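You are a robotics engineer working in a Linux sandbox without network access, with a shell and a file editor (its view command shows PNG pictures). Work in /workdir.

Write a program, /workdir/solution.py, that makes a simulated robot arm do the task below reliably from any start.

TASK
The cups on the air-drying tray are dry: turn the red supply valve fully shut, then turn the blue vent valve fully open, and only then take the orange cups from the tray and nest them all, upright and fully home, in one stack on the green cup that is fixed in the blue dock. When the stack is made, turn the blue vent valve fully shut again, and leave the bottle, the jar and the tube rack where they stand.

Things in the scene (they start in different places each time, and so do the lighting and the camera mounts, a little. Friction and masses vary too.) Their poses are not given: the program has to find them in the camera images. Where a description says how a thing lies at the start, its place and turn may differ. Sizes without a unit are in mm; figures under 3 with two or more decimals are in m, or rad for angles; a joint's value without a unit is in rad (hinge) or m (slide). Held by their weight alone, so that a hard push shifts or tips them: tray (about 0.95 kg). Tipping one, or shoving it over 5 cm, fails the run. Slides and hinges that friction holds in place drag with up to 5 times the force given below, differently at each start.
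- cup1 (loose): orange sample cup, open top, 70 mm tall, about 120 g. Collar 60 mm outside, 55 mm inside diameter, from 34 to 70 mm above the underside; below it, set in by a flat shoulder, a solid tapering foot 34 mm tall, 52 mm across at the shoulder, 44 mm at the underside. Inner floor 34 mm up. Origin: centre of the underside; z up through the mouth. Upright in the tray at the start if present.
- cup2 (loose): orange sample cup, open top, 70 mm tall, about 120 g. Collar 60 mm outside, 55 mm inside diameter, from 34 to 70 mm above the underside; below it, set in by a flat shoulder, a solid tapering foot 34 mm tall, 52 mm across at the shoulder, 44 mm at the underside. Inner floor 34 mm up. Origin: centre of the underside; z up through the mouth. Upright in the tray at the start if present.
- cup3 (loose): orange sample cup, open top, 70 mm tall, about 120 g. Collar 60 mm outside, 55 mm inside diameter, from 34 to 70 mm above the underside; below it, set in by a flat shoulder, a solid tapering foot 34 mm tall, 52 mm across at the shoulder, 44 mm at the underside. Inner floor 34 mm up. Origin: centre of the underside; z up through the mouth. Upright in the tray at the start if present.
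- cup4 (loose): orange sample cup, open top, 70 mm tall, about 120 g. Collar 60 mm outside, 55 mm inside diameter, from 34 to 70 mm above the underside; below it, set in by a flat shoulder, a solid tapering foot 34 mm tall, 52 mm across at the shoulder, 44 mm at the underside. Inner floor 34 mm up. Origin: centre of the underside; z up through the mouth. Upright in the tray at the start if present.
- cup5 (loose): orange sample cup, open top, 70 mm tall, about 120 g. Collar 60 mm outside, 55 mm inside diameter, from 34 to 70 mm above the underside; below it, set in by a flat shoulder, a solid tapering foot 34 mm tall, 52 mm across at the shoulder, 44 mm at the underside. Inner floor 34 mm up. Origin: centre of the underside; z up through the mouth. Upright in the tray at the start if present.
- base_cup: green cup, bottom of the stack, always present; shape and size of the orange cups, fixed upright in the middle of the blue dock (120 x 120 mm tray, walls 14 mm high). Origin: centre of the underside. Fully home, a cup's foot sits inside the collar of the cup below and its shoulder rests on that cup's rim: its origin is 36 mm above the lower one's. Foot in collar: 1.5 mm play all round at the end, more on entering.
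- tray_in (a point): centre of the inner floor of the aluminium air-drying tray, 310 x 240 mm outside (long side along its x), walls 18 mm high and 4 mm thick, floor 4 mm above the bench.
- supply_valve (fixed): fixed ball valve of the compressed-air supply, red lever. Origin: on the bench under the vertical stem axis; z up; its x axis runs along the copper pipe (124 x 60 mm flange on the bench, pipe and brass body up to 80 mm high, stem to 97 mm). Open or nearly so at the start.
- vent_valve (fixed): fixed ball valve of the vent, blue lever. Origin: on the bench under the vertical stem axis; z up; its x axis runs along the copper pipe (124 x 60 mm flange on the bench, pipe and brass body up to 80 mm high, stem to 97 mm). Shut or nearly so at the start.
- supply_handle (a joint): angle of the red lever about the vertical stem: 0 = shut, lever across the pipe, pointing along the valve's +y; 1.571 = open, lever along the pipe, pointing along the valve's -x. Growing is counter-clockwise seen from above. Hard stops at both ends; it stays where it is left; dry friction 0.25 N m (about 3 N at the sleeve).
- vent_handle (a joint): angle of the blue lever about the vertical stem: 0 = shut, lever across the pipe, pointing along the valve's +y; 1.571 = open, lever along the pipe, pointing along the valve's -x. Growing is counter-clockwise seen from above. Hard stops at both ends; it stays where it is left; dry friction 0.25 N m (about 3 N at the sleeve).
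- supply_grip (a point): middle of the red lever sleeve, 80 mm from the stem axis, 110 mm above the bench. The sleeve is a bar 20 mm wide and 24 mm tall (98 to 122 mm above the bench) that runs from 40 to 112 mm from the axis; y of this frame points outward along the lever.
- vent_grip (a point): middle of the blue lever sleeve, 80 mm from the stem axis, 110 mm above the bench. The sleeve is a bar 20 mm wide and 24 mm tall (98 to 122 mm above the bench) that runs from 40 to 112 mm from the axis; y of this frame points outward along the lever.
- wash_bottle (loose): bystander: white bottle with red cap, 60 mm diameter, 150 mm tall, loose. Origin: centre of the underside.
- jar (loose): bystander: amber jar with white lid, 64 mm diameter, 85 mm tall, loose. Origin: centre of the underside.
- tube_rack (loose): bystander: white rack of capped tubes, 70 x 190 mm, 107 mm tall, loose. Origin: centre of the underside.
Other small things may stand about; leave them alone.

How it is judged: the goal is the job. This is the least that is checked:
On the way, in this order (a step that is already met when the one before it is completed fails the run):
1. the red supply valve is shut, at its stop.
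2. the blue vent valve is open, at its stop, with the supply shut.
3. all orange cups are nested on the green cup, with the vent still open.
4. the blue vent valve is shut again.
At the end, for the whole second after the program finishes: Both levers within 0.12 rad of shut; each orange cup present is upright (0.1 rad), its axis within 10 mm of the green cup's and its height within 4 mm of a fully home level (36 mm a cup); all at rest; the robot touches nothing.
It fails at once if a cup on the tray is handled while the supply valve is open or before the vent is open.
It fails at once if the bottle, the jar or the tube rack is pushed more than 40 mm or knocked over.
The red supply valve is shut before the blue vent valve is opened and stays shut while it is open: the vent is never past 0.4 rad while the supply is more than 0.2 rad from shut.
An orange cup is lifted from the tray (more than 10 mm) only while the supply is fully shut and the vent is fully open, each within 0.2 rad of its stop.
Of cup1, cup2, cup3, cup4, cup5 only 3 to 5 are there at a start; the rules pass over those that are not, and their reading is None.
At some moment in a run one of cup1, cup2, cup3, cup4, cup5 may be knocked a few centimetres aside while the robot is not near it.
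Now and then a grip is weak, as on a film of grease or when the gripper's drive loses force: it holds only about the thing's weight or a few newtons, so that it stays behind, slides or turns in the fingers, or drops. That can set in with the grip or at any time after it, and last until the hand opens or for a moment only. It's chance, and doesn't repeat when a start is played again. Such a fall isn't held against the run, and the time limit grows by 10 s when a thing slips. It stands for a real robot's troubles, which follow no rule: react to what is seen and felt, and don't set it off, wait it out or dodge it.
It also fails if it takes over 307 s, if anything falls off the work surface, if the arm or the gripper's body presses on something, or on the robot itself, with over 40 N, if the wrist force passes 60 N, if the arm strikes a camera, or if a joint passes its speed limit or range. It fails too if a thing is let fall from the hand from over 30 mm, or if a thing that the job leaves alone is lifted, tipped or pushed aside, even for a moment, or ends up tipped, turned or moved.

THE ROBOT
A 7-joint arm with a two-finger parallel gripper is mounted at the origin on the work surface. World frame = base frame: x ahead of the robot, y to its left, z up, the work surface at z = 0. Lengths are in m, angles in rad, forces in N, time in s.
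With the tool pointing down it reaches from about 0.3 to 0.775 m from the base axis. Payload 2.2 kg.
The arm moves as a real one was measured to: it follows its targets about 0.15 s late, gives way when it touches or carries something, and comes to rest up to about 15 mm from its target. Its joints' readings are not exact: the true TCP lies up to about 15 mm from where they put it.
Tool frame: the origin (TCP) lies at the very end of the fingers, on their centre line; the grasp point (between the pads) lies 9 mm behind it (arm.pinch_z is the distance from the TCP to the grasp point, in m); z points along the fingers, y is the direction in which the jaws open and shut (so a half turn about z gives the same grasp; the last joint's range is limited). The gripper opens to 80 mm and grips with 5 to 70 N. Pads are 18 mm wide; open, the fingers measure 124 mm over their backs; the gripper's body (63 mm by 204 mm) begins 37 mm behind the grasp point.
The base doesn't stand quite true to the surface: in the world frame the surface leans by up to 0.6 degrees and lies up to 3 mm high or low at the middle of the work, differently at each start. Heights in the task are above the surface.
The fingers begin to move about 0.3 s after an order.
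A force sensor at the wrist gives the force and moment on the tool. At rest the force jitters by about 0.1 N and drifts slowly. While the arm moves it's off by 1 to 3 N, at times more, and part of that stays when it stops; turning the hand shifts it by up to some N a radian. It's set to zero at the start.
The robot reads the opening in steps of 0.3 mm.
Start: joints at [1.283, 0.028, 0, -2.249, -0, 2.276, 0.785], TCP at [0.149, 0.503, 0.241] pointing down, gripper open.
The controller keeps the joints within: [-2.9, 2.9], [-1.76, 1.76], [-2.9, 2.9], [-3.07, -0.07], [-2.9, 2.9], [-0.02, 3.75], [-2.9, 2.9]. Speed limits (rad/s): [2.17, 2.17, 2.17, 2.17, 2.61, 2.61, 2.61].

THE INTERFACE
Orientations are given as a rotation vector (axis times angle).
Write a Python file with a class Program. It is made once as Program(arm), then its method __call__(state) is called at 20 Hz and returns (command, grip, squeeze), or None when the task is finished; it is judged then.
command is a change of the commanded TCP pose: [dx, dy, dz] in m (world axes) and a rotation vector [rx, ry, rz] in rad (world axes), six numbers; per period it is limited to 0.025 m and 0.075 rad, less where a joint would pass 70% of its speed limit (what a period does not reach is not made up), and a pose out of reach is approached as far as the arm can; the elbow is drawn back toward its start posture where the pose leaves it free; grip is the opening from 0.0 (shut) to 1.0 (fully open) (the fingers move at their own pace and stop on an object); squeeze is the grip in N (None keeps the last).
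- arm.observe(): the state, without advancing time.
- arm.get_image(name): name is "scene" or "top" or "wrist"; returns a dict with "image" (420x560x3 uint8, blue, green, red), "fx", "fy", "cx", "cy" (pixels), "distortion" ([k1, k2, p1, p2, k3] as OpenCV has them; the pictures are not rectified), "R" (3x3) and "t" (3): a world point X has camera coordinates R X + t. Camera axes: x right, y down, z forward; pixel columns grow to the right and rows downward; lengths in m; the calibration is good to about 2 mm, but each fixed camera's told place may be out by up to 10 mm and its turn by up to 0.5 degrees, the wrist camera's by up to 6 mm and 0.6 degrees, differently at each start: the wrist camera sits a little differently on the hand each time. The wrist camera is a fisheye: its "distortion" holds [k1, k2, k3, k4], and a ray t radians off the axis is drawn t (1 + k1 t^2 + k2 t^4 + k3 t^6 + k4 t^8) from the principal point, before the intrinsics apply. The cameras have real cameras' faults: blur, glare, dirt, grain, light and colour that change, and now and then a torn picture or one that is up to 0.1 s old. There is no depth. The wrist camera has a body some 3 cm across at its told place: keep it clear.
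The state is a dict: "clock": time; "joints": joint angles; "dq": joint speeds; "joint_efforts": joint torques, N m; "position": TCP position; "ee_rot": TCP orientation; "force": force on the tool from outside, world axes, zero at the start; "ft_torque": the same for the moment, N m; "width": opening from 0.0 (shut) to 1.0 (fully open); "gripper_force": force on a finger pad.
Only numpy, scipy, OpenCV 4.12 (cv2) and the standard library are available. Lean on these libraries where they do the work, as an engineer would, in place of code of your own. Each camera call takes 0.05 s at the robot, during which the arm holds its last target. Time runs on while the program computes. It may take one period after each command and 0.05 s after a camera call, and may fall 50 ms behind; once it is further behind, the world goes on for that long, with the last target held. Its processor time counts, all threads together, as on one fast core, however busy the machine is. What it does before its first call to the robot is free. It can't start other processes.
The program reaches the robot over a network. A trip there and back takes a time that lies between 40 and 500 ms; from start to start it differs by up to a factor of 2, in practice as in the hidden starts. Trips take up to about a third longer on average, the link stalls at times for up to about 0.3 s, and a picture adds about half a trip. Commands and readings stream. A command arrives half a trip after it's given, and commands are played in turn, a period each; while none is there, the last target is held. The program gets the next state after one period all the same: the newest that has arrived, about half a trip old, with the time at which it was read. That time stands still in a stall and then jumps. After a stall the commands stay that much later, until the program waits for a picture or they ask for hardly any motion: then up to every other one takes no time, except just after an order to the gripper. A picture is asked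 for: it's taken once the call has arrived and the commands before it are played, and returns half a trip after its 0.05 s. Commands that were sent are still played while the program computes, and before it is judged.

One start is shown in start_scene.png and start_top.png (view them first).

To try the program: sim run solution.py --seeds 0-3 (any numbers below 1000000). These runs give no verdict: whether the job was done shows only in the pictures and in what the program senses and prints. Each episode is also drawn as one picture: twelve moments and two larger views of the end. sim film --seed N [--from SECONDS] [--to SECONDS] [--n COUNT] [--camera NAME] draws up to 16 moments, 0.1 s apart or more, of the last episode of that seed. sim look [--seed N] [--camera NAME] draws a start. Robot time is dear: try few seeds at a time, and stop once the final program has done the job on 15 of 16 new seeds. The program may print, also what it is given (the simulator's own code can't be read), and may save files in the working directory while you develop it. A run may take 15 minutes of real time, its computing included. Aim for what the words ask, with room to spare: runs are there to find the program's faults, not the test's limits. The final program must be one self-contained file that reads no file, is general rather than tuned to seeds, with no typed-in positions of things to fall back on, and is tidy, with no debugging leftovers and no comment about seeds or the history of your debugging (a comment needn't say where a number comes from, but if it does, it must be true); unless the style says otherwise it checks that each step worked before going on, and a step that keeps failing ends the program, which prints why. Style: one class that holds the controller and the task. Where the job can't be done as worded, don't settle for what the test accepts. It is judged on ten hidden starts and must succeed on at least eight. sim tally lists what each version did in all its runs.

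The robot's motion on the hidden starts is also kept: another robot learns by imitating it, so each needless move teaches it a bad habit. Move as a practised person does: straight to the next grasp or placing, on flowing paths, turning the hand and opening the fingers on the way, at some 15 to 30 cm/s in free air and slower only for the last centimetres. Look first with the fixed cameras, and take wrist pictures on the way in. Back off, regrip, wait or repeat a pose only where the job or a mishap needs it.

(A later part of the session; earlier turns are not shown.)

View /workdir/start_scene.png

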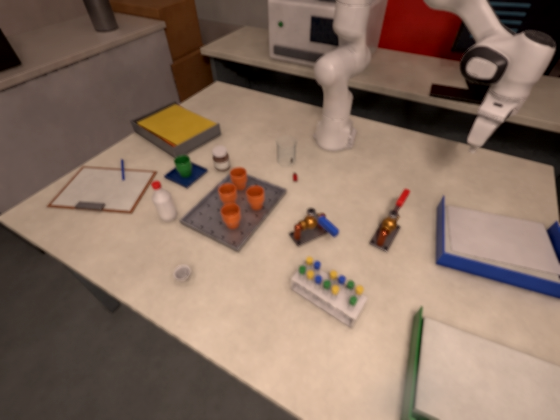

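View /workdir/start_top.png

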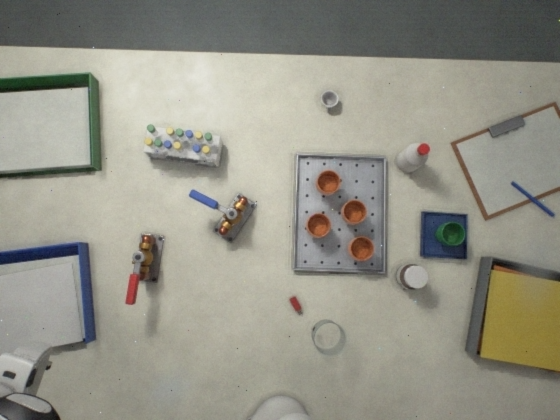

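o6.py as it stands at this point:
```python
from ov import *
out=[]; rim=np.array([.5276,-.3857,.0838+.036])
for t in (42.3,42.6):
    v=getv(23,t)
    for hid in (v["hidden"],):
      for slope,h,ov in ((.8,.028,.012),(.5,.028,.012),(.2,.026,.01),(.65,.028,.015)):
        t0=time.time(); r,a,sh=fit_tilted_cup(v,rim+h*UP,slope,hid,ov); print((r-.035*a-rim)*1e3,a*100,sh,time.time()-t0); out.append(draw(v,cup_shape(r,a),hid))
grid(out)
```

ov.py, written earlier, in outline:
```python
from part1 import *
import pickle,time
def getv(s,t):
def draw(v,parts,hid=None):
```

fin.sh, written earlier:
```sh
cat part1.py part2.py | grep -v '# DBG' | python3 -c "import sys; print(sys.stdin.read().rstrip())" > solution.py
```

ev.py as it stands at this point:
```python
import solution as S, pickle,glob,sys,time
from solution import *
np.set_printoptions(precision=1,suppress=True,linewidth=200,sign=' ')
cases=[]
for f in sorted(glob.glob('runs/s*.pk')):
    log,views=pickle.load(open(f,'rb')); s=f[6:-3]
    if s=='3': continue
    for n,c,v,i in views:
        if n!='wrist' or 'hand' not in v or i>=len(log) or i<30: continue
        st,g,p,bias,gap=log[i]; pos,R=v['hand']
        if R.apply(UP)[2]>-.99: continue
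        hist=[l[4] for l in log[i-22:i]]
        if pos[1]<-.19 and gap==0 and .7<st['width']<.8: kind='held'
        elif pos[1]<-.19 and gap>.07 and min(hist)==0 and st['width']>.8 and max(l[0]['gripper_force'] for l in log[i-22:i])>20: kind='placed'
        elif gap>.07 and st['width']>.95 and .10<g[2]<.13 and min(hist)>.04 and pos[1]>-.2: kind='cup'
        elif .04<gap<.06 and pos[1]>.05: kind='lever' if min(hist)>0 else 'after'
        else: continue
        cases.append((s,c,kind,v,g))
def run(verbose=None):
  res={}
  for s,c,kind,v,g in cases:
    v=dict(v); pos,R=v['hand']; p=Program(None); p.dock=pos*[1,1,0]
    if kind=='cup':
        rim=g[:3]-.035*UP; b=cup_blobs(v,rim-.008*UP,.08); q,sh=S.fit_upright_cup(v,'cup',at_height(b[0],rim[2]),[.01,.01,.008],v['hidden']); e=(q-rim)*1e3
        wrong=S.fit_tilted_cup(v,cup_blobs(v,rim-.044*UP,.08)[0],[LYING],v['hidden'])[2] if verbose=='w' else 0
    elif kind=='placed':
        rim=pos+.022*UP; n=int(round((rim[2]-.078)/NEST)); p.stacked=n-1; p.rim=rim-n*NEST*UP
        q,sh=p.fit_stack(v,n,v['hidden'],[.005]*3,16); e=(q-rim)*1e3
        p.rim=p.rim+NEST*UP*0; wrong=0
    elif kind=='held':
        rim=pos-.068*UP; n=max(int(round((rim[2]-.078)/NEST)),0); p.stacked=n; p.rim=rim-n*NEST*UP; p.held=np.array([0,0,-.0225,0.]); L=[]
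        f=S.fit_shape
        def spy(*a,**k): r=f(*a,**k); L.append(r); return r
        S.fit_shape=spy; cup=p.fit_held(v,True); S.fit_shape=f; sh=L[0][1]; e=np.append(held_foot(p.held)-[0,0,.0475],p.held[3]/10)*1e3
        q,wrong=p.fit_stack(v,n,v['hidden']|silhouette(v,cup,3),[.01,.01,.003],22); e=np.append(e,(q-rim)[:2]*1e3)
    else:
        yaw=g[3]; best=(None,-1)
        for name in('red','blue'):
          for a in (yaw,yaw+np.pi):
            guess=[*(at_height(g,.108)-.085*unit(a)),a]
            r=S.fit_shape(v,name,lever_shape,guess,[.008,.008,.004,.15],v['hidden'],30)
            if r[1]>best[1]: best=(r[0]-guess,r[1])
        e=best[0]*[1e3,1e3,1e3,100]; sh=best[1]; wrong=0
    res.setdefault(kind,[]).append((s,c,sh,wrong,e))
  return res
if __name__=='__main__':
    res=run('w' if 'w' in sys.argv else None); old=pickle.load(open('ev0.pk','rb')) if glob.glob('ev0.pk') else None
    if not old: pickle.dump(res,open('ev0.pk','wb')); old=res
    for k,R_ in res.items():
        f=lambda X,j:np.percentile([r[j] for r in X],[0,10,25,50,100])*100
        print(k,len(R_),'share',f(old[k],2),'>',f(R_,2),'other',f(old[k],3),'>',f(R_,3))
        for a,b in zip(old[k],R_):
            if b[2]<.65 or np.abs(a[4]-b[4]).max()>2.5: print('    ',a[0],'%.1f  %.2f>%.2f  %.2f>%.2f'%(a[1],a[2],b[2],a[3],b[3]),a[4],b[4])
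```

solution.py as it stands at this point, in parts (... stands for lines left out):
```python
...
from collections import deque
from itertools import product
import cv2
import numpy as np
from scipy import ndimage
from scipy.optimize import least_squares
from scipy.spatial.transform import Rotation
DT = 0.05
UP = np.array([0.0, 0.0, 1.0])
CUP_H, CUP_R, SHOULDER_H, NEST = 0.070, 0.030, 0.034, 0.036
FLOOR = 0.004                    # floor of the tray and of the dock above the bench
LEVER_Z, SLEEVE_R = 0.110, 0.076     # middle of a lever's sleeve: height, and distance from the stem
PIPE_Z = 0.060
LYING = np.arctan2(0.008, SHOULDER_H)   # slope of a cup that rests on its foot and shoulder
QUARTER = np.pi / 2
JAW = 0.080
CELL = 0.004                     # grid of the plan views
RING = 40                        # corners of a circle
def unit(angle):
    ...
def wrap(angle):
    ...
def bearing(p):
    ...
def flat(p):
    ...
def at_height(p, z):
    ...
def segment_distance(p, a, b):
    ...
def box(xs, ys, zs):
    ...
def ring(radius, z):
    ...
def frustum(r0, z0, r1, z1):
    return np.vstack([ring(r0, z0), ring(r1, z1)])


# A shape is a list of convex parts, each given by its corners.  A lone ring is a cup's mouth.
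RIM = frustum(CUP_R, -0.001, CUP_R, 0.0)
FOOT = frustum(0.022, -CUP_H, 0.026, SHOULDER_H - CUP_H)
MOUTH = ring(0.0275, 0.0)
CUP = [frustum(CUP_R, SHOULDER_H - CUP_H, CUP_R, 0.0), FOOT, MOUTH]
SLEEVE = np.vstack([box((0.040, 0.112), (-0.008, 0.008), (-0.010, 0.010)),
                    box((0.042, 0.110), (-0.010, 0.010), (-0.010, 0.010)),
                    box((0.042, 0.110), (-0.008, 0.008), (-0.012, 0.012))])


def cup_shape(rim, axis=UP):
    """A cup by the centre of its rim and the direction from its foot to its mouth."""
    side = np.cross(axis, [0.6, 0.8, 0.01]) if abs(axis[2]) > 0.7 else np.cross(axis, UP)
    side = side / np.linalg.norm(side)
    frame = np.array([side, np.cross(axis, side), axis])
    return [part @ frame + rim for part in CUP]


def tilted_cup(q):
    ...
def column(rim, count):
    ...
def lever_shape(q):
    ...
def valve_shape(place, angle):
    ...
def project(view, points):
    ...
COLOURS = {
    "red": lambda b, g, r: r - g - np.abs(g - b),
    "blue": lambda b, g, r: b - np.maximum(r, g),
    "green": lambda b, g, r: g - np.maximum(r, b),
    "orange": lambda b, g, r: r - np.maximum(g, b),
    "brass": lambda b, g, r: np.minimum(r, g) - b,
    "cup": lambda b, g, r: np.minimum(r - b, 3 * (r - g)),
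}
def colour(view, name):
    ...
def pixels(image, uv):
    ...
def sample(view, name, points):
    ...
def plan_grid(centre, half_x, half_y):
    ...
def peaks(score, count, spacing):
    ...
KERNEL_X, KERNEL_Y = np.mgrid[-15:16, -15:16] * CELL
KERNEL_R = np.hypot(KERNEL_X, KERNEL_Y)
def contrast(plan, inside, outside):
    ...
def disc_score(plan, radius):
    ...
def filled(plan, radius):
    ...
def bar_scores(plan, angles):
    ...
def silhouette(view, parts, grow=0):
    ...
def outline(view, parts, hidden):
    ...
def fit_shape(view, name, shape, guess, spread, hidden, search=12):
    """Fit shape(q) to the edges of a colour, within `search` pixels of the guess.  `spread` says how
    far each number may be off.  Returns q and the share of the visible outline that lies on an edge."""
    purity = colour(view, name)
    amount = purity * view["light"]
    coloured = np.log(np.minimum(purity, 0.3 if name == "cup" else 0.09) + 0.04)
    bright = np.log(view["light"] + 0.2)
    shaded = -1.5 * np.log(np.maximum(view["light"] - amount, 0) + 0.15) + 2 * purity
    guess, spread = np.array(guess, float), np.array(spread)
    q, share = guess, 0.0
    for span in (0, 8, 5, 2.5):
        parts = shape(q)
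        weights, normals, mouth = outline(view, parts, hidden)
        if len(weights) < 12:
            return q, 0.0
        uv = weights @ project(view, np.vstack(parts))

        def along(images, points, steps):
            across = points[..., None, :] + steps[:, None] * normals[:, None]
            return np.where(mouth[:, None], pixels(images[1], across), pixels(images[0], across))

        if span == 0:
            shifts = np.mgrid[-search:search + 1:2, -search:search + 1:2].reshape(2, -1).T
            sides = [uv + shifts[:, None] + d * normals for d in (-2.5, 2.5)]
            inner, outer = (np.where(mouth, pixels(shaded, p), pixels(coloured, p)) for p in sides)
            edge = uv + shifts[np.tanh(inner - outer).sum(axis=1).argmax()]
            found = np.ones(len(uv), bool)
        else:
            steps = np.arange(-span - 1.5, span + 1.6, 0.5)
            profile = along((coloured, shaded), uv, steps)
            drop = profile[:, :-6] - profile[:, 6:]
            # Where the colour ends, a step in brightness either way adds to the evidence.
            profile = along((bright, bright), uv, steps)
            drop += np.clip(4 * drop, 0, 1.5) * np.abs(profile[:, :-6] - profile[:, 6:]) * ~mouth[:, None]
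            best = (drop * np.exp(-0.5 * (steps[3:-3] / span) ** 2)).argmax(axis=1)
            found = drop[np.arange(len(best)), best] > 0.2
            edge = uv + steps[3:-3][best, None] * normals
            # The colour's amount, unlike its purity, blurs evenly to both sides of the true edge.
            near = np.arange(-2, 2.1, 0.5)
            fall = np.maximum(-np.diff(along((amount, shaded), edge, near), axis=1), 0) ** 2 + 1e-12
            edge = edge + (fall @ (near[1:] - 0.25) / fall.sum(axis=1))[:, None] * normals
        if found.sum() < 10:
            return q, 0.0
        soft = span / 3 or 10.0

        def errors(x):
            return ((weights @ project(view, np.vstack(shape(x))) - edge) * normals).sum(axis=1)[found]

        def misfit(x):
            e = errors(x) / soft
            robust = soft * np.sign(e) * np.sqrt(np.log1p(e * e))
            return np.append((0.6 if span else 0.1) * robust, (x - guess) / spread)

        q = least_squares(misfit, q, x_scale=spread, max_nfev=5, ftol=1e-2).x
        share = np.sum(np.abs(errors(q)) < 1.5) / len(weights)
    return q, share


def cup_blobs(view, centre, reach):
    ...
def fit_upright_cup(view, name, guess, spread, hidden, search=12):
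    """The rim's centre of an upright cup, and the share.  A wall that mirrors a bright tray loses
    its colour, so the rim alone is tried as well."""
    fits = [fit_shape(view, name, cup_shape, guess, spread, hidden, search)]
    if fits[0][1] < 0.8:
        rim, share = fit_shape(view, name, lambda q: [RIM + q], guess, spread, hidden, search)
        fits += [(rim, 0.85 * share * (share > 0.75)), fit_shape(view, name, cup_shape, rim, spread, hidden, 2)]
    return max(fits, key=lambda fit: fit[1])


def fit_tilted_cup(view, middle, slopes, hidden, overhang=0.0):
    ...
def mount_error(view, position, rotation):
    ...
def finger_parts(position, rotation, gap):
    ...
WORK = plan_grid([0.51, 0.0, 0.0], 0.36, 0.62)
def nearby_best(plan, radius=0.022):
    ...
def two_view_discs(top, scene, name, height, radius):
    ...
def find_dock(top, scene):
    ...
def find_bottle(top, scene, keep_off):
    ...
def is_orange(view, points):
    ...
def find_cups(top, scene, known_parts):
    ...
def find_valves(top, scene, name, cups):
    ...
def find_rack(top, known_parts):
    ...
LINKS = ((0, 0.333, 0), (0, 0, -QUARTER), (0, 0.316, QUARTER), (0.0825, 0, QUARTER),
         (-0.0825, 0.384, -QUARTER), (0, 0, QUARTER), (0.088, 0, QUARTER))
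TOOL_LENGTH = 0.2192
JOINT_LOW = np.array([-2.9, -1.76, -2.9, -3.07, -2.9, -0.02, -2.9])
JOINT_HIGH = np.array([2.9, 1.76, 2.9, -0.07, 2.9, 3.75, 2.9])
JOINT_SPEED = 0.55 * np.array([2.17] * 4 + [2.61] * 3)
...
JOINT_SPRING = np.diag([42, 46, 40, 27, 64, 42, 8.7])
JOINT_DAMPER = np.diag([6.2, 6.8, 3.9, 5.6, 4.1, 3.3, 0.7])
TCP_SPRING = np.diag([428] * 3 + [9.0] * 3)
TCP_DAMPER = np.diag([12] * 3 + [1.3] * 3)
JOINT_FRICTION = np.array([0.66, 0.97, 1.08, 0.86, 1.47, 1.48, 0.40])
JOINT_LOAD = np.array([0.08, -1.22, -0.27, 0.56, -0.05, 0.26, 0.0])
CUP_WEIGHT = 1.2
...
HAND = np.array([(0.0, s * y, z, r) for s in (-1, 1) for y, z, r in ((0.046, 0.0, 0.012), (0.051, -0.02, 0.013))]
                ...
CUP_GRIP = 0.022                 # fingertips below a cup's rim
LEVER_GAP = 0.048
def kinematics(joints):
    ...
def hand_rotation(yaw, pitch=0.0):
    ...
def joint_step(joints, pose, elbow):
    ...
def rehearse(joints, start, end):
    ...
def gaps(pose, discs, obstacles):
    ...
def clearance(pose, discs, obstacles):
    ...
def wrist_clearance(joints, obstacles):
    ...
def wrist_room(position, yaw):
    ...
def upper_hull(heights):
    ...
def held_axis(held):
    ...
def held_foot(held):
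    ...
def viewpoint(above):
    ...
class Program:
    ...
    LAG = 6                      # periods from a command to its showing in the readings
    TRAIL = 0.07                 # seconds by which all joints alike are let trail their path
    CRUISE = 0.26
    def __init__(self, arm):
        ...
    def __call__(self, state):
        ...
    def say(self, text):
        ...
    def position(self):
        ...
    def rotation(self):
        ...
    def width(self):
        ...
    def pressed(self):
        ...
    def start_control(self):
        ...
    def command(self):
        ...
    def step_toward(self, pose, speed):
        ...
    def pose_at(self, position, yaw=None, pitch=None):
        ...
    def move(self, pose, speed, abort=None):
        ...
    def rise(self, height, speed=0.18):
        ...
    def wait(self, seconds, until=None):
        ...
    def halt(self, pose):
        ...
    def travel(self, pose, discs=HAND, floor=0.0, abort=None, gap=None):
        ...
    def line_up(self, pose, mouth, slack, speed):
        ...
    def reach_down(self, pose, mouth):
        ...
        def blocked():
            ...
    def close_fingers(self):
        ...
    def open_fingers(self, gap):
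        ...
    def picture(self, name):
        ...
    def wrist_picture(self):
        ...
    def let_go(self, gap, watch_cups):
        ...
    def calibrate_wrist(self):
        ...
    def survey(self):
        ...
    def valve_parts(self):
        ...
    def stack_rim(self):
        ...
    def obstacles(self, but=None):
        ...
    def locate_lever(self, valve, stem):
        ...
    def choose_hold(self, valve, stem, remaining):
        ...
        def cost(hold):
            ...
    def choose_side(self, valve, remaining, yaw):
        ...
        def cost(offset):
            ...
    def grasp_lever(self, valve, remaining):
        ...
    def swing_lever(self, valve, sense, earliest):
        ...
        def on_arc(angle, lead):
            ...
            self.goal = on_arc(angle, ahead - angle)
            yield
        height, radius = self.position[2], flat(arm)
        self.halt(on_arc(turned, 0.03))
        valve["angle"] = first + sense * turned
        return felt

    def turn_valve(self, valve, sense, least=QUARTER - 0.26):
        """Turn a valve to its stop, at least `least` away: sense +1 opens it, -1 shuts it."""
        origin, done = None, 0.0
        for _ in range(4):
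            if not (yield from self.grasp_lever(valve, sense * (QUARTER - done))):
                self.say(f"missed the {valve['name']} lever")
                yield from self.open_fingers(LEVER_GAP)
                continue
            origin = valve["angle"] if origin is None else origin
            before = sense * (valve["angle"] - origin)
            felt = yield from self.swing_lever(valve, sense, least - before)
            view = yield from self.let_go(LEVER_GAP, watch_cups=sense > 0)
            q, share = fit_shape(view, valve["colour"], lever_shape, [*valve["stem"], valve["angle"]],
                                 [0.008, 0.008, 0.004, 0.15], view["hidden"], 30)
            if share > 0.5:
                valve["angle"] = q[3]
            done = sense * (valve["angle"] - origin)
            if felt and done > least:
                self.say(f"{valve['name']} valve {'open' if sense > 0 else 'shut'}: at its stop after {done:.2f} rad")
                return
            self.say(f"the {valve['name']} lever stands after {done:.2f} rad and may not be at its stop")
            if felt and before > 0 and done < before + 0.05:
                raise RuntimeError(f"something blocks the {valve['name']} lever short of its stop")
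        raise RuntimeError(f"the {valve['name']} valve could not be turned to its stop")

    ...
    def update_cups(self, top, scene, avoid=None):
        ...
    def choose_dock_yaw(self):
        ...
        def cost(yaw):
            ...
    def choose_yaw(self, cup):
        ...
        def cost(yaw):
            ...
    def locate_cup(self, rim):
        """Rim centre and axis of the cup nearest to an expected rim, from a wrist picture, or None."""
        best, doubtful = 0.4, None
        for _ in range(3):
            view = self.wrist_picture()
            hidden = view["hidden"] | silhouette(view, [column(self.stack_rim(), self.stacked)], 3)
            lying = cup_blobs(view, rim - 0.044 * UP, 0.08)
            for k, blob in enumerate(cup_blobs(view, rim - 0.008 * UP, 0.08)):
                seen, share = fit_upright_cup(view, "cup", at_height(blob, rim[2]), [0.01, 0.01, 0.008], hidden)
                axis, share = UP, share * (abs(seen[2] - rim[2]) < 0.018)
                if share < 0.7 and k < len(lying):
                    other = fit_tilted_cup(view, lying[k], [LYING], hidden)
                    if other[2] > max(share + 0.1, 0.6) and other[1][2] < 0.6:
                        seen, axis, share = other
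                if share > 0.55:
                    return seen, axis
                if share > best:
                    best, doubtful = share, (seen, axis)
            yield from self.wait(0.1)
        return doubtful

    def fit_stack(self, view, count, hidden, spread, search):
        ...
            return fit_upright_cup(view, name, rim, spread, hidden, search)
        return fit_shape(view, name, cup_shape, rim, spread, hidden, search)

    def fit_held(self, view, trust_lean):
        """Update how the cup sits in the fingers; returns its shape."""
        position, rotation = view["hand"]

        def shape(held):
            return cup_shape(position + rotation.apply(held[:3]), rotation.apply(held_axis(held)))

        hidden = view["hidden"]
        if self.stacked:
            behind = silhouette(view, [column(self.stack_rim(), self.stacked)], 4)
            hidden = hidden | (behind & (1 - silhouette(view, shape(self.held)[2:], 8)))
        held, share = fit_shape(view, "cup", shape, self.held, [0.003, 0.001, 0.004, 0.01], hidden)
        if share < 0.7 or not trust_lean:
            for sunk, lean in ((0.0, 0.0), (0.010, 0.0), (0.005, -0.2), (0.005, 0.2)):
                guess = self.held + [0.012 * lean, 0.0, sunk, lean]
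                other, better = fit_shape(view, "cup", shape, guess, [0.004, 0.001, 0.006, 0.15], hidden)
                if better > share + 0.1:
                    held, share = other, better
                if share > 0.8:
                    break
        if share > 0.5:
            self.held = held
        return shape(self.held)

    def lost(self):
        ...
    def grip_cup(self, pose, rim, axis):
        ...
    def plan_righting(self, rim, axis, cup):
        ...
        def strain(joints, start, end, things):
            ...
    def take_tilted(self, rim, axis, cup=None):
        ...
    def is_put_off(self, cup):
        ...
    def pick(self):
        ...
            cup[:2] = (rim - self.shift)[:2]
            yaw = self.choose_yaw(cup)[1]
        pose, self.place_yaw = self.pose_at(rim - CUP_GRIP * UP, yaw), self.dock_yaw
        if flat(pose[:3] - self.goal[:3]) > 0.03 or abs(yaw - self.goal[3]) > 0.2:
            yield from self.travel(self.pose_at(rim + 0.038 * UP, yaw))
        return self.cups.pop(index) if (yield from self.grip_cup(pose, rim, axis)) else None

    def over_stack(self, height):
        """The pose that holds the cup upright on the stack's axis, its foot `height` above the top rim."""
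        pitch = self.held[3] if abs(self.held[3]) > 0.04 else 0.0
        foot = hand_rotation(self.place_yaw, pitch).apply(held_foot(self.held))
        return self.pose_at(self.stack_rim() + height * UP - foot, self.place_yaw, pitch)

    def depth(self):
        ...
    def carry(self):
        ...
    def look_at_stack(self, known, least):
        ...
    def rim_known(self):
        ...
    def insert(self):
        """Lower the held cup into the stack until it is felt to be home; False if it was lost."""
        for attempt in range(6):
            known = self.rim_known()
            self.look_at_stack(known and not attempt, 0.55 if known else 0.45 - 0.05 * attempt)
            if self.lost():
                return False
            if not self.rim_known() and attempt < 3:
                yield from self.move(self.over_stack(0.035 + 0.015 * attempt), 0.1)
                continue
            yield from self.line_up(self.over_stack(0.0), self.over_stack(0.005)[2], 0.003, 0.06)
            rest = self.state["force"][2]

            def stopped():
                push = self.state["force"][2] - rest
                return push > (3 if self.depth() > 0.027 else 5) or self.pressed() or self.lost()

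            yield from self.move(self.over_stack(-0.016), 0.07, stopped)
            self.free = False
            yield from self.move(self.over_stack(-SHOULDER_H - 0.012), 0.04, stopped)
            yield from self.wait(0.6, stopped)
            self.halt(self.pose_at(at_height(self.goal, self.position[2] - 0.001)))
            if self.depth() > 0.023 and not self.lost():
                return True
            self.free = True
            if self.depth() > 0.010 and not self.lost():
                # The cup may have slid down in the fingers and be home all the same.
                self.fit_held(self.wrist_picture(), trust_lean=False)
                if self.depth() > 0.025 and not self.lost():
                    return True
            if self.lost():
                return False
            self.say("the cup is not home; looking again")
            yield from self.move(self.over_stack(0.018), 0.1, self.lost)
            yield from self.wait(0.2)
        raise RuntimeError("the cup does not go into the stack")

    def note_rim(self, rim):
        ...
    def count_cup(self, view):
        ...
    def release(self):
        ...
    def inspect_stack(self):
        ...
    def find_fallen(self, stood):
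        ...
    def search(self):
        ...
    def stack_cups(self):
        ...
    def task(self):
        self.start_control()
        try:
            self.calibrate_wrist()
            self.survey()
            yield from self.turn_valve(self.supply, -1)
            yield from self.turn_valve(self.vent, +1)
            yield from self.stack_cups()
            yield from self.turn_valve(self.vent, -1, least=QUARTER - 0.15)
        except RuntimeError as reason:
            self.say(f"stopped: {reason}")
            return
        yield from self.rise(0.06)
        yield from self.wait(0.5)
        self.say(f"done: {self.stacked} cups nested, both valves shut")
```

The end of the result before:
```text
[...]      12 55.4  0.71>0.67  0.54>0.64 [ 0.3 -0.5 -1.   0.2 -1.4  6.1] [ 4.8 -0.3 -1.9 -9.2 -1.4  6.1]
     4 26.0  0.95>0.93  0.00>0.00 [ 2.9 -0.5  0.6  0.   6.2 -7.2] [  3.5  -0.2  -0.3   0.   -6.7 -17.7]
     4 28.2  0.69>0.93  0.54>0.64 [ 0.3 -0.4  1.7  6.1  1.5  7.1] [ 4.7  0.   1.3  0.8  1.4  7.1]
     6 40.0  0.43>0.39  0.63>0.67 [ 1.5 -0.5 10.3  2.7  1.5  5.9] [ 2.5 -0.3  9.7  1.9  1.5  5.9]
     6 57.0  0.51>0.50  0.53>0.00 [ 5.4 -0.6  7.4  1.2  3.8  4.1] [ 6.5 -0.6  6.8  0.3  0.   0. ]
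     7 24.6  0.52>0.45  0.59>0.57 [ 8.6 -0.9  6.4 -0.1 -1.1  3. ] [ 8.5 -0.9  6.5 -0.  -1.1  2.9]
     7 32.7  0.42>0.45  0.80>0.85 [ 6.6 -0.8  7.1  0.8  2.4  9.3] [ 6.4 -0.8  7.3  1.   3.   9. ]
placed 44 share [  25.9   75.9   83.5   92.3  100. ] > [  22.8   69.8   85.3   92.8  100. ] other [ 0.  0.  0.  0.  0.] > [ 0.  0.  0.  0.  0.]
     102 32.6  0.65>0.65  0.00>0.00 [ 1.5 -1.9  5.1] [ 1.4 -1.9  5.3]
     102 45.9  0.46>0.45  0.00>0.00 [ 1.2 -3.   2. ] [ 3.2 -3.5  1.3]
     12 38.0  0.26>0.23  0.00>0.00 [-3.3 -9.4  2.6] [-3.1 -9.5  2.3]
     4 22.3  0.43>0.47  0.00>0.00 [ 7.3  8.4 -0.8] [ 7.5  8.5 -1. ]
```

```bash
cd /workdir/xp && python3 - <<'P'
s=open('solution.py').read()
def rep(a,b):
    global s
    assert s.count(a)==1,(s.count(a),a)
    s=s.replace(a,b)
rep("if X['gain']:","if X['gain'] and name=='cup':")
rep("def cup_shape(rim, axis=UP):","LIP = ring(CUP_R, 0.0)\ndef cup_shape(rim, axis=UP, mouth=MOUTH):")
rep("for part in CUP]","for part in CUP[:2]+[mouth]]")
rep('''        fits += [(rim, 0.85''','''        fits += [fit_shape(view, name, lambda q: cup_shape(q, UP, LIP), guess, spread, hidden, search), (rim, 0.85''')
rep('''        def shape(held):
            return cup_shape(position + rotation.apply(held[:3]), rotation.apply(held_axis(held)))
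''','''        def shape(held, mouth=MOUTH):
            return cup_shape(position + rotation.apply(held[:3]), rotation.apply(held_axis(held)), mouth)
''')
rep('''        if share < 0.7 or not trust_lean:
''','''        if share < 0.8:
            held, share = max((held, share), fit_shape(view, "cup", lambda q: shape(q, LIP), self.held, [0.003, 0.001, 0.004, 0.01], hidden), key=lambda f:f[1])
        self.sh=share
        if share < 0.7 or not trust_lean:
''')
rep("if better > share + 0.1:","if better > max(share + 0.1, 0.75):")
rep('''        if share > 0.5:
            self.held = held''','''        if share > 0.6:
            self.held = held''')
open('solution.py','w').write(s)
s=open('ev.py').read()
rep("sh=L[0][1]","sh=p.sh"); rep("        else: continue\n","        else: continue\n        if kind in('lever','after'): continue\n")
rep("n=max(int(round((rim[2]-.078)/NEST)),0)","n=max(int(round((rim[2]-.085)/NEST)),0)")
rep("if b[2]<.65 or","if b[2]<.65 or a[0]=='102' and k=='held' or")
open('ev.py','w').write(s)
P
rm o_*; for x in gain=0 gain=.35,base=1 gain=.3,base=.7,wb=.3 base=1,wb=.3; do X=$x OMP_NUM_THREADS=1 python3 ev.py w > "o_$x.txt" & done; wait; for f in o_*; do echo "== $f"; cat $f | cut -c1-190; done
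```

```text
== o_base=1,wb=.3.txt
cup 53 share [  48.2   81.8   86.1   90.5  100. ] > [  72.5   81.    87.5   91.9  100. ] other [ 40.   42.2  44.3  46.7  66.7] > [ 37.3  45.3  47.5  50.8  66.7]
     102 17.6  0.49>0.79  0.40>0.51 [-12.3   3.4   5.2] [-8.5  1.7 -0.1]
     102 18.1  0.48>0.72  0.48>0.50 [-3.  -0.  -7.8] [-8.3  2.1 -0.7]
     102 18.6  0.49>0.73  0.44>0.55 [-5.1  0.9 -4.8] [-7.8  2.2 -1.3]
held 48 share [  42.1   46.1   70.7   88.4  100. ] > [  51.8   71.3   86.2   90.6  100. ] other [  0.   23.3  50.8  58.3  88.2] > [  0.   44.6  53.7  60.9  88.5]
     1 20.9  1.00>0.99  0.00>0.56 [-0.7 -0.4  1.3 -0.2 -2.2 10. ] [-1.1 -0.6  1.5  0.1 -2.5  7. ]
     102 22.3  0.52>0.71  0.58>0.62 [ 1.  -0.5  1.9  1.4 -3.5  5.1] [ 1.9 -0.5 -1.2  1.1 -3.6  5.1]
     102 30.0  0.45>0.62  0.50>0.70 [-4.3  0.1 -1.  12.1  2.3  5.8] [ 1.  -0.1  0.6  0.3 -3.7  7.5]
     102 43.1  0.47>0.64  0.51>0.48 [-7.9 -0.4  4.8  8.4  7.1  4.1] [-3.1 -0.3  2.3  0.4 -0.6  6.5]
     102 53.7  0.62>0.86  0.56>0.58 [-0.9 -0.2 -1.5  8.7 -2.3  8.7] [ 3.  -0.4 -1.5  0.2 -2.3  8.8]
     102 63.4  0.45>0.68  0.60>0.62 [-4.   0.1 -1.1 11.  -2.8  7.3] [-3.5 -0.  -0.6 10.2 -2.7  7.3]
     4 26.0  0.95>0.97  0.00>0.00 [ 2.9 -0.5  0.6  0.   6.2 -7.2] [  3.3  -0.3  -0.    0.   -4.9 -16.7]
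     4 28.2  0.69>0.90  0.54>0.65 [ 0.3 -0.4  1.7  6.1  1.5  7.1] [ 4.4 -0.1  1.5  0.9  1.1  7.3]
     6 40.0  0.43>0.86  0.63>0.67 [ 1.5 -0.5 10.3  2.7  1.5  5.9] [ 2.1 -0.9 10.6 -1.2  1.5  5.9]
     6 57.0  0.51>0.52  0.53>0.00 [ 5.4 -0.6  7.4  1.2  3.8  4.1] [ 6.5 -0.6  6.9  0.2  0.   0. ]
     7 24.6  0.52>0.78  0.59>0.63 [ 8.6 -0.9  6.4 -0.1 -1.1  3. ] [ 8.6 -1.3  6.7 -2.9 -1.5  2.9]
     7 32.7  0.42>0.74  0.80>0.83 [ 6.6 -0.8  7.1  0.8  2.4  9.3] [ 4.1 -0.9  9.1 -0.6  2.1  9.4]
placed 44 share [  25.9   75.9   83.5   92.3  100. ] > [  22.8   79.7   88.3   94.3  100. ] other [ 0.  0.  0.  0.  0.] > [ 0.  0.  0.  0.  0.]
     102 45.9  0.46>0.65  0.00>0.00 [ 1.2 -3.   2. ] [ 3.4 -3.8  2.9]
     12 38.0  0.26>0.23  0.00>0.00 [-3.3 -9.4  2.6] [ -3.  -10.6   4.1]
     4 22.3  0.43>0.60  0.00>0.00 [ 7.3  8.4 -0.8] [ 9.6  6.6 -1.1]
== o_gain=.3,base=.7,wb=.3.txt
cup 53 share [  48.2   81.8   86.1   90.5  100. ] > [  69.7   82.2   88.2   92.3  100. ] other [ 40.   42.2  44.3  46.7  66.7] > [ 35.1  42.7  47.4  49.2  66.7]
     102 17.6  0.49>0.79  0.40>0.41 [-12.3   3.4   5.2] [-8.3  1.6 -0.3]
     102 18.1  0.48>0.70  0.48>0.48 [-3.  -0.  -7.8] [-8.3  2.2 -0.7]
     102 18.6  0.49>0.71  0.44>0.48 [-5.1  0.9 -4.8] [-7.5  2.1 -1.6]
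held 48 share [  42.1   46.1   70.7   88.4  100. ] > [  51.8   78.2   86.6   90.6  100. ] other [  0.   23.3  50.8  58.3  88.2] > [  0.   44.6  53.7  61.   88.5]
     1 20.9  1.00>0.99  0.00>0.56 [-0.7 -0.4  1.3 -0.2 -2.2 10. ] [-1.1 -0.6  1.5  0.1 -2.5  7. ]
     102 22.3  0.52>0.85  0.58>0.62 [ 1.  -0.5  1.9  1.4 -3.5  5.1] [ 1.5 -0.7  0.3  1.1 -3.6  5.2]
     102 30.0  0.45>0.77  0.50>0.70 [-4.3  0.1 -1.  12.1  2.3  5.8] [ 0.7 -0.3  1.6  0.4 -3.7  7.5]
     102 43.1  0.47>0.69  0.51>0.53 [-7.9 -0.4  4.8  8.4  7.1  4.1] [-3.2 -0.2  2.5  0.5 -0.6  6.6]
     102 53.7  0.62>0.91  0.56>0.62 [-0.9 -0.2 -1.5  8.7 -2.3  8.7] [ 2.9 -0.5 -1.2  0.3 -2.3  8.7]
     102 63.4  0.45>0.81  0.60>0.64 [-4.   0.1 -1.1 11.  -2.8  7.3] [ 0.5 -0.3  1.   0.5 -2.7  7.3]
     4 26.0  0.95>0.97  0.00>0.00 [ 2.9 -0.5  0.6  0.   6.2 -7.2] [  3.3  -0.3  -0.    0.   -3.7 -14.1]
     4 28.2  0.69>0.90  0.54>0.65 [ 0.3 -0.4  1.7  6.1  1.5  7.1] [ 4.4 -0.1  1.5  0.9  1.1  7.3]
     6 40.0  0.43>0.86  0.63>0.63 [ 1.5 -0.5 10.3  2.7  1.5  5.9] [ 2.1 -0.9 10.6 -1.2  1.1  6.1]
     6 57.0  0.51>0.52  0.53>0.00 [ 5.4 -0.6  7.4  1.2  3.8  4.1] [ 6.5 -0.6  6.9  0.2  0.   0. ]
     7 24.6  0.52>0.78  0.59>0.63 [ 8.6 -0.9  6.4 -0.1 -1.1  3. ] [ 8.6 -1.3  6.7 -2.9 -1.4  2.8]
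placed 44 share [  25.9   75.9   83.5   92.3  100. ] > [  24.1   78.9   87.    94.3  100. ] other [ 0.  0.  0.  0.  0.] > [ 0.  0.  0.  0.  0.]
     12 38.0  0.26>0.24  0.00>0.00 [-3.3 -9.4  2.6] [ -2.9 -10.    1.8]
     4 22.3  0.43>0.59  0.00>0.00 [ 7.3  8.4 -0.8] [ 9.4  6.7 -0.8]
== o_gain=.35,base=1.txt
cup 53 share [  48.2   81.8   86.1   90.5  100. ] > [  69.4   81.9   87.8   91.2  100. ] other [ 40.   42.2  44.3  46.7  66.7] > [ 36.1  46.3  48.6  50.8  65.3]
     102 17.6  0.49>0.74  0.40>0.56 [-12.3   3.4   5.2] [-8.4  1.7 -0.5]
     102 18.1  0.48>0.71  0.48>0.51 [-3.  -0.  -7.8] [-8.1  2.1 -1.1]
     102 18.6  0.49>0.69  0.44>0.55 [-5.1  0.9 -4.8] [-8.3  2.3 -0.8]
held 48 share [  42.1   46.1   70.7   88.4  100. ] > [  50.8   76.3   86.7   90.3  100. ] other [  0.   23.3  50.8  58.3  88.2] > [  0.   46.2  54.5  59.6  88.2]
     1 20.9  1.00>0.99  0.00>0.55 [-0.7 -0.4  1.3 -0.2 -2.2 10. ] [-1.1 -0.6  1.5  0.1 -2.5  7. ]
     10 18.0  1.00>0.99  0.00>0.55 [ 0.2 -0.6  1.5 -0.2 -3.5  7.3] [ 0.1 -0.7  1.6 -0.2 -1.9  4.7]
     102 22.3  0.52>0.89  0.58>0.65 [ 1.  -0.5  1.9  1.4 -3.5  5.1] [ 1.1 -0.8  0.9  1.1 -3.5  5.1]
     102 30.0  0.45>0.88  0.50>0.68 [-4.3  0.1 -1.  12.1  2.3  5.8] [ 0.2 -0.4  2.6  0.4 -3.7  7.5]
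     102 43.1  0.47>0.74  0.51>0.53 [-7.9 -0.4  4.8  8.4  7.1  4.1] [-3.8 -0.3  3.6  0.5 -0.5  6.4]
     102 53.7  0.62>0.86  0.56>0.62 [-0.9 -0.2 -1.5  8.7 -2.3  8.7] [ 2.5 -0.5 -0.7  0.3 -2.4  8.6]
     102 63.4  0.45>0.82  0.60>0.59 [-4.   0.1 -1.1 11.  -2.8  7.3] [ 0.3 -0.3  1.4  0.5 -2.7  7.2]
     4 28.2  0.69>0.92  0.54>0.58 [ 0.3 -0.4  1.7  6.1  1.5  7.1] [ 2.1 -0.8  2.1  0.   1.3  7.1]
     6 40.0  0.43>0.88  0.63>0.61 [ 1.5 -0.5 10.3  2.7  1.5  5.9] [ 1.9 -0.9 10.8 -1.2  1.   6. ]
     6 57.0  0.51>0.51  0.53>0.65 [ 5.4 -0.6  7.4  1.2  3.8  4.1] [ 5.4 -0.6  7.4  1.2  3.8  3.8]
     7 24.6  0.52>0.76  0.59>0.66 [ 8.6 -0.9  6.4 -0.1 -1.1  3. ] [ 8.7 -1.4  6.5 -2.8 -1.4  2.9]
     7 32.7  0.42>0.74  0.80>0.83 [ 6.6 -0.8  7.1  0.8  2.4  9.3] [ 4.1 -0.9  9.1 -0.6  2.1  9.4]
placed 44 share [  25.9   75.9   83.5   92.3  100. ] > [  25.9   82.3   87.    94.7  100. ] other [ 0.  0.  0.  0.  0.] > [ 0.  0.  0.  0.  0.]
     12 38.0  0.26>0.26  0.00>0.00 [-3.3 -9.4  2.6] [ -2.7 -10.6   4. ]
     4 22.3  0.43>0.53  0.00>0.00 [ 7.3  8.4 -0.8] [ 9.5  6.6 -0.9]
== o_gain=0.txt
cup 53 share [  48.2   81.8   86.1   90.5  100. ] > [  52.4   81.8   86.2   90.9  100. ] other [ 40.   42.2  44.3  46.7  66.7] > [ 40.   42.2  44.3  46.7  66.7]
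     102 17.6  0.49>0.59  0.40>0.40 [-12.3   3.4   5.2] [-8.7  1.7 -0. ]
     102 18.1  0.48>0.52  0.48>0.48 [-3.  -0.  -7.8] [-9.   2.2  0.2]
     102 18.6  0.49>0.53  0.44>0.44 [-5.1  0.9 -4.8] [-8.6  2.2 -0.3]
held 48 share [  42.1   46.1   70.7   88.4  100. ] > [  50.9   72.1   84.7   90.3  100. ] other [  0.   23.3  50.8  58.3  88.2] > [  0.   47.9  52.3  58.8  88.2]
     1 20.9  1.00>0.99  0.00>0.55 [-0.7 -0.4  1.3 -0.2 -2.2 10. ] [-1.1 -0.6  1.5  0.1 -2.5  7. ]
     10 18.0  1.00>0.99  0.00>0.57 [ 0.2 -0.6  1.5 -0.2 -3.5  7.3] [ 0.1 -0.7  1.6 -0.2 -1.9  4.7]
     102 22.3  0.52>0.76  0.58>0.61 [ 1.  -0.5  1.9  1.4 -3.5  5.1] [ 1.3 -0.6  0.4  1.  -3.5  5.1]
     102 30.0  0.45>0.64  0.50>0.50 [-4.3  0.1 -1.  12.1  2.3  5.8] [-4.3  0.1 -1.  12.1  2.3  5.8]
     102 43.1  0.47>0.66  0.51>0.51 [-7.9 -0.4  4.8  8.4  7.1  4.1] [-3.8 -0.4  3.7  0.4  7.3  4.1]
     102 53.7  0.62>0.81  0.56>0.58 [-0.9 -0.2 -1.5  8.7 -2.3  8.7] [ 2.6 -0.4 -1.1  0.2 -2.4  8.7]
     102 63.4  0.45>0.73  0.60>0.62 [-4.   0.1 -1.1 11.  -2.8  7.3] [ 0.2 -0.3  1.6  0.4 -2.8  7.2]
     4 28.2  0.69>0.92  0.54>0.58 [ 0.3 -0.4  1.7  6.1  1.5  7.1] [ 2.1 -0.8  2.1  0.   1.3  7.1]
     6 40.0  0.43>0.88  0.63>0.67 [ 1.5 -0.5 10.3  2.7  1.5  5.9] [ 1.9 -0.9 10.8 -1.2  1.5  5.9]
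     6 57.0  0.51>0.51  0.53>0.53 [ 5.4 -0.6  7.4  1.2  3.8  4.1] [ 5.4 -0.6  7.4  1.2  3.8  4.1]
     7 24.6  0.52>0.77  0.59>0.60 [ 8.6 -0.9  6.4 -0.1 -1.1  3. ] [ 8.7 -1.3  6.5 -2.8 -1.4  2.9]
placed 44 share [  25.9   75.9   83.5   92.3  100. ] > [  25.9   77.9   86.5   92.8  100. ] other [ 0.  0.  0.  0.  0.] > [ 0.  0.  0.  0.  0.]
     102 45.9  0.46>0.63  0.00>0.00 [ 1.2 -3.   2. ] [ 3.6 -3.8  2.8]
     12 38.0  0.26>0.26  0.00>0.00 [-3.3 -9.4  2.6] [-3.3 -9.4  2.6]
     4 22.3  0.43>0.56  0.00>0.00 [ 7.3  8.4 -0.8] [ 8.7  8.2  1.2]
```

```bash
cd /workdir && python3 - <<'P'
s=open('part1.py').read()
def rep(a,b):
    global s
    assert s.count(a)==1,(s.count(a),a)
    s=s.replace(a,b)
rep('''MOUTH = ring(0.0275, 0.0)
CUP = [frustum(CUP_R, SHOULDER_H - CUP_H, CUP_R, 0.0), FOOT, MOUTH]
''','''COLLAR = frustum(CUP_R, SHOULDER_H - CUP_H, CUP_R, 0.0)
MOUTH, LIP = ring(0.0275, 0.0), ring(CUP_R, 0.0)    # the rim's two edges; the light decides which shows
''')
rep("def cup_shape(rim, axis=UP):","def cup_shape(rim, axis=UP, mouth=MOUTH):")
rep("for part in CUP]","for part in (COLLAR, FOOT, mouth)]")
rep('''    purity = colour(view, name)
    amount = purity * view["light"]
''','''    guess, spread = np.array(guess, float), np.array(spread)
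    purity = colour(view, name)
    amount = purity * view["light"]
    inside = purity[(silhouette(view, shape(guess)) & (1 - hidden)) > 0]
    if name == "cup" and inside.size:
        purity = purity * np.clip(0.35 / (np.percentile(inside, 80) + 1e-6), 1, 3)    # haze washes colour out
''')
rep('''    guess, spread = np.array(guess, float), np.array(spread)
    q, share = guess''','''    q, share = guess''')
rep('''            # Where the colour ends, a step in brightness either way adds to the evidence.
''','''            # A step in brightness either way adds to the evidence, the more so where the colour ends.
''')
rep("np.clip(4 * drop, 0, 1.5)","np.clip(4 * drop + 0.9, 0, 1.5)")
rep('''        fits += [(rim, 0.85 * share * (share > 0.75)), fit_shape(view, name, cup_shape, rim, spread, hidden, 2)]
''','''        fits += [(rim, 0.85 * share * (share > 0.75)), fit_shape(view, name, cup_shape, rim, spread, hidden, 2),
                 fit_shape(view, name, lambda q: cup_shape(q, UP, LIP), guess, spread, hidden, search)]
''')
open('part1.py','w').write(s)
s=open('part2.py').read()
a=s.index("        def shape(held):"); b=s.index('        self.say(f"held ')
s=s[:a]+'''        def shape(held, mouth=MOUTH):
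            return cup_shape(position + rotation.apply(held[:3]), rotation.apply(held_axis(held)), mouth)

        def fit(guess, spread):
            first = fit_shape(view, "cup", shape, guess, spread, hidden)
            if first[1] > 0.8:
                return first
            second = fit_shape(view, "cup", lambda q: shape(q, LIP), guess, spread, hidden)
            return second if second[1] > first[1] else first

        hidden = view["hidden"]
        if self.stacked:
            behind = silhouette(view, [column(self.stack_rim(), self.stacked)], 4)
            hidden = hidden | (behind & (1 - silhouette(view, shape(self.held)[2:], 8)))
        held, share = fit(self.held, [0.003, 0.001, 0.004, 0.01])
        if share < 0.7 or not trust_lean:
            for sunk, lean in ((0.0, 0.0), (0.010, 0.0), (0.005, -0.2), (0.005, 0.2)):
                other, better = fit(self.held + [0.012 * lean, 0.0, sunk, lean], [0.004, 0.001, 0.006, 0.15])
                if better > max(share + 0.1, 0.72):
                    held, share = other, better
                if share > 0.8:
                    break
'''+s[b:]
rep('''        if share > 0.5:
            self.held = held''','''        if share > 0.55:
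            self.held = held''')
rep('''    def over_stack(self, height):
        """The pose that holds the cup upright on the stack's axis, its foot `height` above the top rim."""''','''    def over_stack(self, height, ahead=0.0):
        """The pose that holds the cup upright, its foot `height` above the stack's top rim and
        `ahead` of its axis toward the camera's side."""''')
rep('''        return self.pose_at(self.stack_rim() + height * UP - foot, self.place_yaw, pitch)''','''        return self.pose_at(self.stack_rim() + height * UP + ahead * unit(self.place_yaw) - foot, self.place_yaw, pitch)''')
rep('''        for attempt in range(6):
            known = self.rim_known()''','''        # The pictures are least sure along the line of sight, so later tries feel to either side there.
        for attempt, ahead in enumerate((0.0, 0.0, 0.004, -0.004, 0.007, -0.007)):
            known = self.rim_known()''')
rep("self.line_up(self.over_stack(0.0), ","self.line_up(self.over_stack(0.0, ahead), ")
rep("self.over_stack(-0.016)","self.over_stack(-0.016, ahead)")
rep("self.over_stack(-SHOULDER_H - 0.012)","self.over_stack(-SHOULDER_H - 0.012, ahead)")
rep("def turn_valve(self, valve, sense, least=QUARTER - 0.26):","def turn_valve(self, valve, sense, least):")
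rep("self.turn_valve(self.supply, -1)","self.turn_valve(self.supply, -1, least=QUARTER - 0.38)")
rep("self.turn_valve(self.vent, +1)","self.turn_valve(self.vent, +1, least=QUARTER - 0.26)")
open('part2.py','w').write(s)
P
bash fin.sh; awk 'length>120{print FILENAME": "FNR": "length}' solution.py; sed -i 's/sh=L\[0\]\[1\]/sh=max(l[1] for l in L)/; s/rim\[2\]-.078)\/NEST)),0)/rim[2]-.085)\/NEST)),0)/' ev.py; python3 ev.py w | cut -c1-180; python3 o6.py 2>&1 | tail -1
python3 - <<'P'
import sys; sys.path.insert(0,'/workdir')
from ov import *
rim=np.array([.5276,-.3857,.1198]); v=getv(23,42.0)
print(fit_tilted_cup(v,rim+.025*UP,(1.3,.9,.6,.3),v['hidden'],.01))
for s,t,c in((23,25.1,[.555,-.29,.036]),(12,23.5,[.59,-.237,.036]),(11,37.2,[.487,-.26,.033])):
    v=getv(s,t); b=cup_blobs(v,np.array(c),.08)[0]; print(fit_tilted_cup(v,b,[LYING],v['hidden'])[2], fit_upright_cup(v,'cup',cup_blobs(v,np.array(c)+.036*UP,.08)[0]+.008*UP,[.01,.01,.008],v['hidden'])[1])
P
```

```text
lever 37 share [  72.5   85.3   91.7  100.   100. ] > [  74.    89.8   91.8  100.   100. ] other [ 0.  0.  0.  0.  0.] > [ 0.  0.  0.  0.  0.]
     23 3.6  0.73>0.74  0.00>0.00 [ 20.9 -13.4   3.8   3.9] [ 8.  -0.6  1.7  3.9]
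     6 3.3  0.79>0.79  0.00>0.00 [ 5.9 -3.3  2.1 -3.4] [20.1  6.5  2.8 -3.3]
after 33 share [  59.3   72.1   78.4   90.6  100. ] > [  62.1   74.6   82.2   93.6  100. ] other [ 0.  0.  0.  0.  0.] > [ 0.  0.  0.  0.  0.]
     1 8.0  0.59>0.62  0.00>0.00 [-12.4 -22.3   0.8  -4.2] [-12.8  -7.   -1.2  -2.1]
     102 8.2  0.62>0.69  0.00>0.00 [ 11.2 -16.7   3.6 -12. ] [ -7.3 -10.3  -0.5  -5.7]
     11 8.1  0.68>0.75  0.00>0.00 [  9.4 -18.6  -1.4  -5.6] [-6.4 -6.8 -1.7 -5.2]
     5 48.2  0.91>0.76  0.00>0.00 [-10.2  -9.9  -0.6  -7.5] [  9.6 -21.    3.8 -13.6]
     7 51.4  1.00>0.62  0.00>0.00 [-19.2   0.9   8.7 -20.6] [ -9.1  -1.6   8.6 -10.3]
cup 53 share [  48.2   81.8   86.1   90.5  100. ] > [  67.1   82.1   87.8   91.2  100. ] other [ 40.   42.2  44.3  46.7  66.7] > [ 34.5  44.9  47.3  50.   65.3]
     102 17.6  0.49>0.73  0.40>0.56 [-12.3   3.4   5.2] [-8.5  1.7 -0.4]
     102 18.1  0.48>0.67  0.48>0.49 [-3.  -0.  -7.8] [-8.2  2.1 -1. ]
     102 18.6  0.49>0.67  0.44>0.54 [-5.1  0.9 -4.8] [-8.2  2.2 -0.9]
held 48 share [  42.1   46.1   70.7   88.4  100. ] > [  72.5   81.5   87.3   90.9  100. ] other [  0.   23.3  50.8  58.3  88.2] > [  0.   40.7  54.   59.2  88.2]
     1 20.9  1.00>0.99  0.00>0.55 [-0.7 -0.4  1.3 -0.2 -2.2 10. ] [-1.1 -0.6  1.5  0.1 -2.5  7. ]
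     10 18.0  1.00>0.99  0.00>0.55 [ 0.2 -0.6  1.5 -0.2 -3.5  7.3] [ 0.1 -0.7  1.6 -0.2 -1.9  4.7]
     102 30.0  0.45>0.88  0.50>0.68 [-4.3  0.1 -1.  12.1  2.3  5.8] [ 0.2 -0.4  2.6  0.4 -3.7  7.5]
     102 43.1  0.47>0.73  0.51>0.52 [-7.9 -0.4  4.8  8.4  7.1  4.1] [-3.5 -0.2 -0.4  0.2 -0.6  6.5]
     102 53.7  0.62>0.86  0.56>0.62 [-0.9 -0.2 -1.5  8.7 -2.3  8.7] [ 2.5 -0.5 -0.7  0.3 -2.4  8.6]
     102 63.4  0.45>0.82  0.60>0.59 [-4.   0.1 -1.1 11.  -2.8  7.3] [ 0.3 -0.3  1.4  0.5 -2.7  7.2]
     4 28.2  0.69>0.92  0.54>0.58 [ 0.3 -0.4  1.7  6.1  1.5  7.1] [ 2.1 -0.8  2.1  0.   1.3  7.1]
     6 40.0  0.43>0.88  0.63>0.61 [ 1.5 -0.5 10.3  2.7  1.5  5.9] [ 1.9 -0.9 10.8 -1.2  1.   6. ]
     7 24.6  0.52>0.76  0.59>0.66 [ 8.6 -0.9  6.4 -0.1 -1.1  3. ] [ 8.7 -1.4  6.5 -2.8 -1.3  2.9]
     7 32.7  0.42>0.82  0.80>0.00 [ 6.6 -0.8  7.1  0.8  2.4  9.3] [ 8.2 -1.   7.2 -4.6  0.   0. ]
placed 44 share [  25.9   75.9   83.5   92.3  100. ] > [  25.9   82.3   86.8   94.7  100. ] other [ 0.  0.  0.  0.  0.] > [ 0.  0.  0.  0.  0.]
     12 38.0  0.26>0.26  0.00>0.00 [-3.3 -9.4  2.6] [ -2.7 -10.6   4. ]
     4 22.3  0.43>0.55  0.00>0.00 [ 7.3  8.4 -0.8] [ 9.4  6.7 -0.8]
TypeError: 'float' object is not iterable
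(array([ 0.5, -0.4,  0.2]), array([-0. , -0.9,  0.5]), np.float64(0.7671232876712328))
0.868421052631579 0.4375
1.0 0.3875
1.0 0.5466666666666666
```

```bash
cd /workdir && python3 - <<'P'
s=open('part2.py').read()
a='''            done = sense * (valve["angle"] - origin)
            if felt and done > least'''
assert s.count(a)==1
s=s.replace(a,'''            done = max(sense * (valve["angle"] - origin), before)
            if felt and done > least''')
open('part2.py','w').write(s)
P
bash fin.sh; sim run solution.py --seeds 200-204 | tee -a final.txt | grep -v "is nested"
```

```text
seed 200: ran (59.61 s, 1.53 s of it while the program computed)
  peaks (forces smoothed over 0.04 s; joint_speed as a share of its limit): {'wrist_N': 15.16, 'joint_speed': 0.56}
  printed:
       0.6 s  4 cups on the tray
       8.6 s  supply valve shut: at its stop after 1.53 rad
      14.8 s  vent valve open: at its stop after 1.53 rad
      57.3 s  vent valve shut: at its stop after 1.57 rad
      58.2 s  done: 4 cups nested, both valves shut
seed 201: ran (64.42 s, 0.44 s of it while the program computed)
  peaks (forces smoothed over 0.04 s; joint_speed as a share of its limit): {'wrist_N': 16.64, 'joint_speed': 0.56}
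  printed:
       0.4 s  5 cups on the tray
       7.7 s  supply valve shut: at its stop after 1.45 rad
      13.2 s  vent valve open: at its stop after 1.49 rad
      62.2 s  vent valve shut: at its stop after 1.57 rad
      63.0 s  done: 5 cups nested, both valves shut
seed 202: ran (49.55 s, 0.37 s of it while the program computed)
  peaks (forces smoothed over 0.04 s; joint_speed as a share of its limit): {'wrist_N': 16.27, 'joint_speed': 0.57}
  printed:
       0.4 s  3 cups on the tray
       7.6 s  supply valve shut: at its stop after 1.39 rad
      13.8 s  vent valve open: at its stop after 1.51 rad
      47.3 s  vent valve shut: at its stop after 1.57 rad
      48.2 s  done: 3 cups nested, both valves shut
seed 203: ran (49.8 s, 0.65 s of it while the program computed)
  peaks (forces smoothed over 0.04 s; joint_speed as a share of its limit): {'wrist_N': 16.94, 'joint_speed': 0.56}
  printed:
       0.6 s  3 cups on the tray
       8.0 s  supply valve shut: at its stop after 1.51 rad
      14.2 s  vent valve open: at its stop after 1.49 rad
      47.5 s  vent valve shut: at its stop after 1.58 rad
      48.4 s  done: 3 cups nested, both valves shut
seed 204: ran (67.93 s, 0.84 s of it while the program computed)
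  peaks (forces smoothed over 0.04 s; joint_speed as a share of its limit): {'wrist_N': 14.77, 'joint_speed': 0.57}
  printed:
       0.5 s  5 cups on the tray
       7.6 s  supply valve shut: at its stop after 1.52 rad
      13.5 s  vent valve open: at its stop after 1.48 rad
      65.7 s  vent valve shut: at its stop after 1.55 rad
      66.5 s  done: 5 cups nested, both valves shut
seed 200 drawn, picture: /workdir/pics/film_54_200.png
seed 201 drawn, picture: /workdir/pics/film_54_201.png
seed 202 drawn, picture: /workdir/pics/film_54_202.png
seed 203 drawn, picture: /workdir/pics/film_54_203.png
seed 204 drawn, picture: /workdir/pics/film_54_204.png
5 run
```

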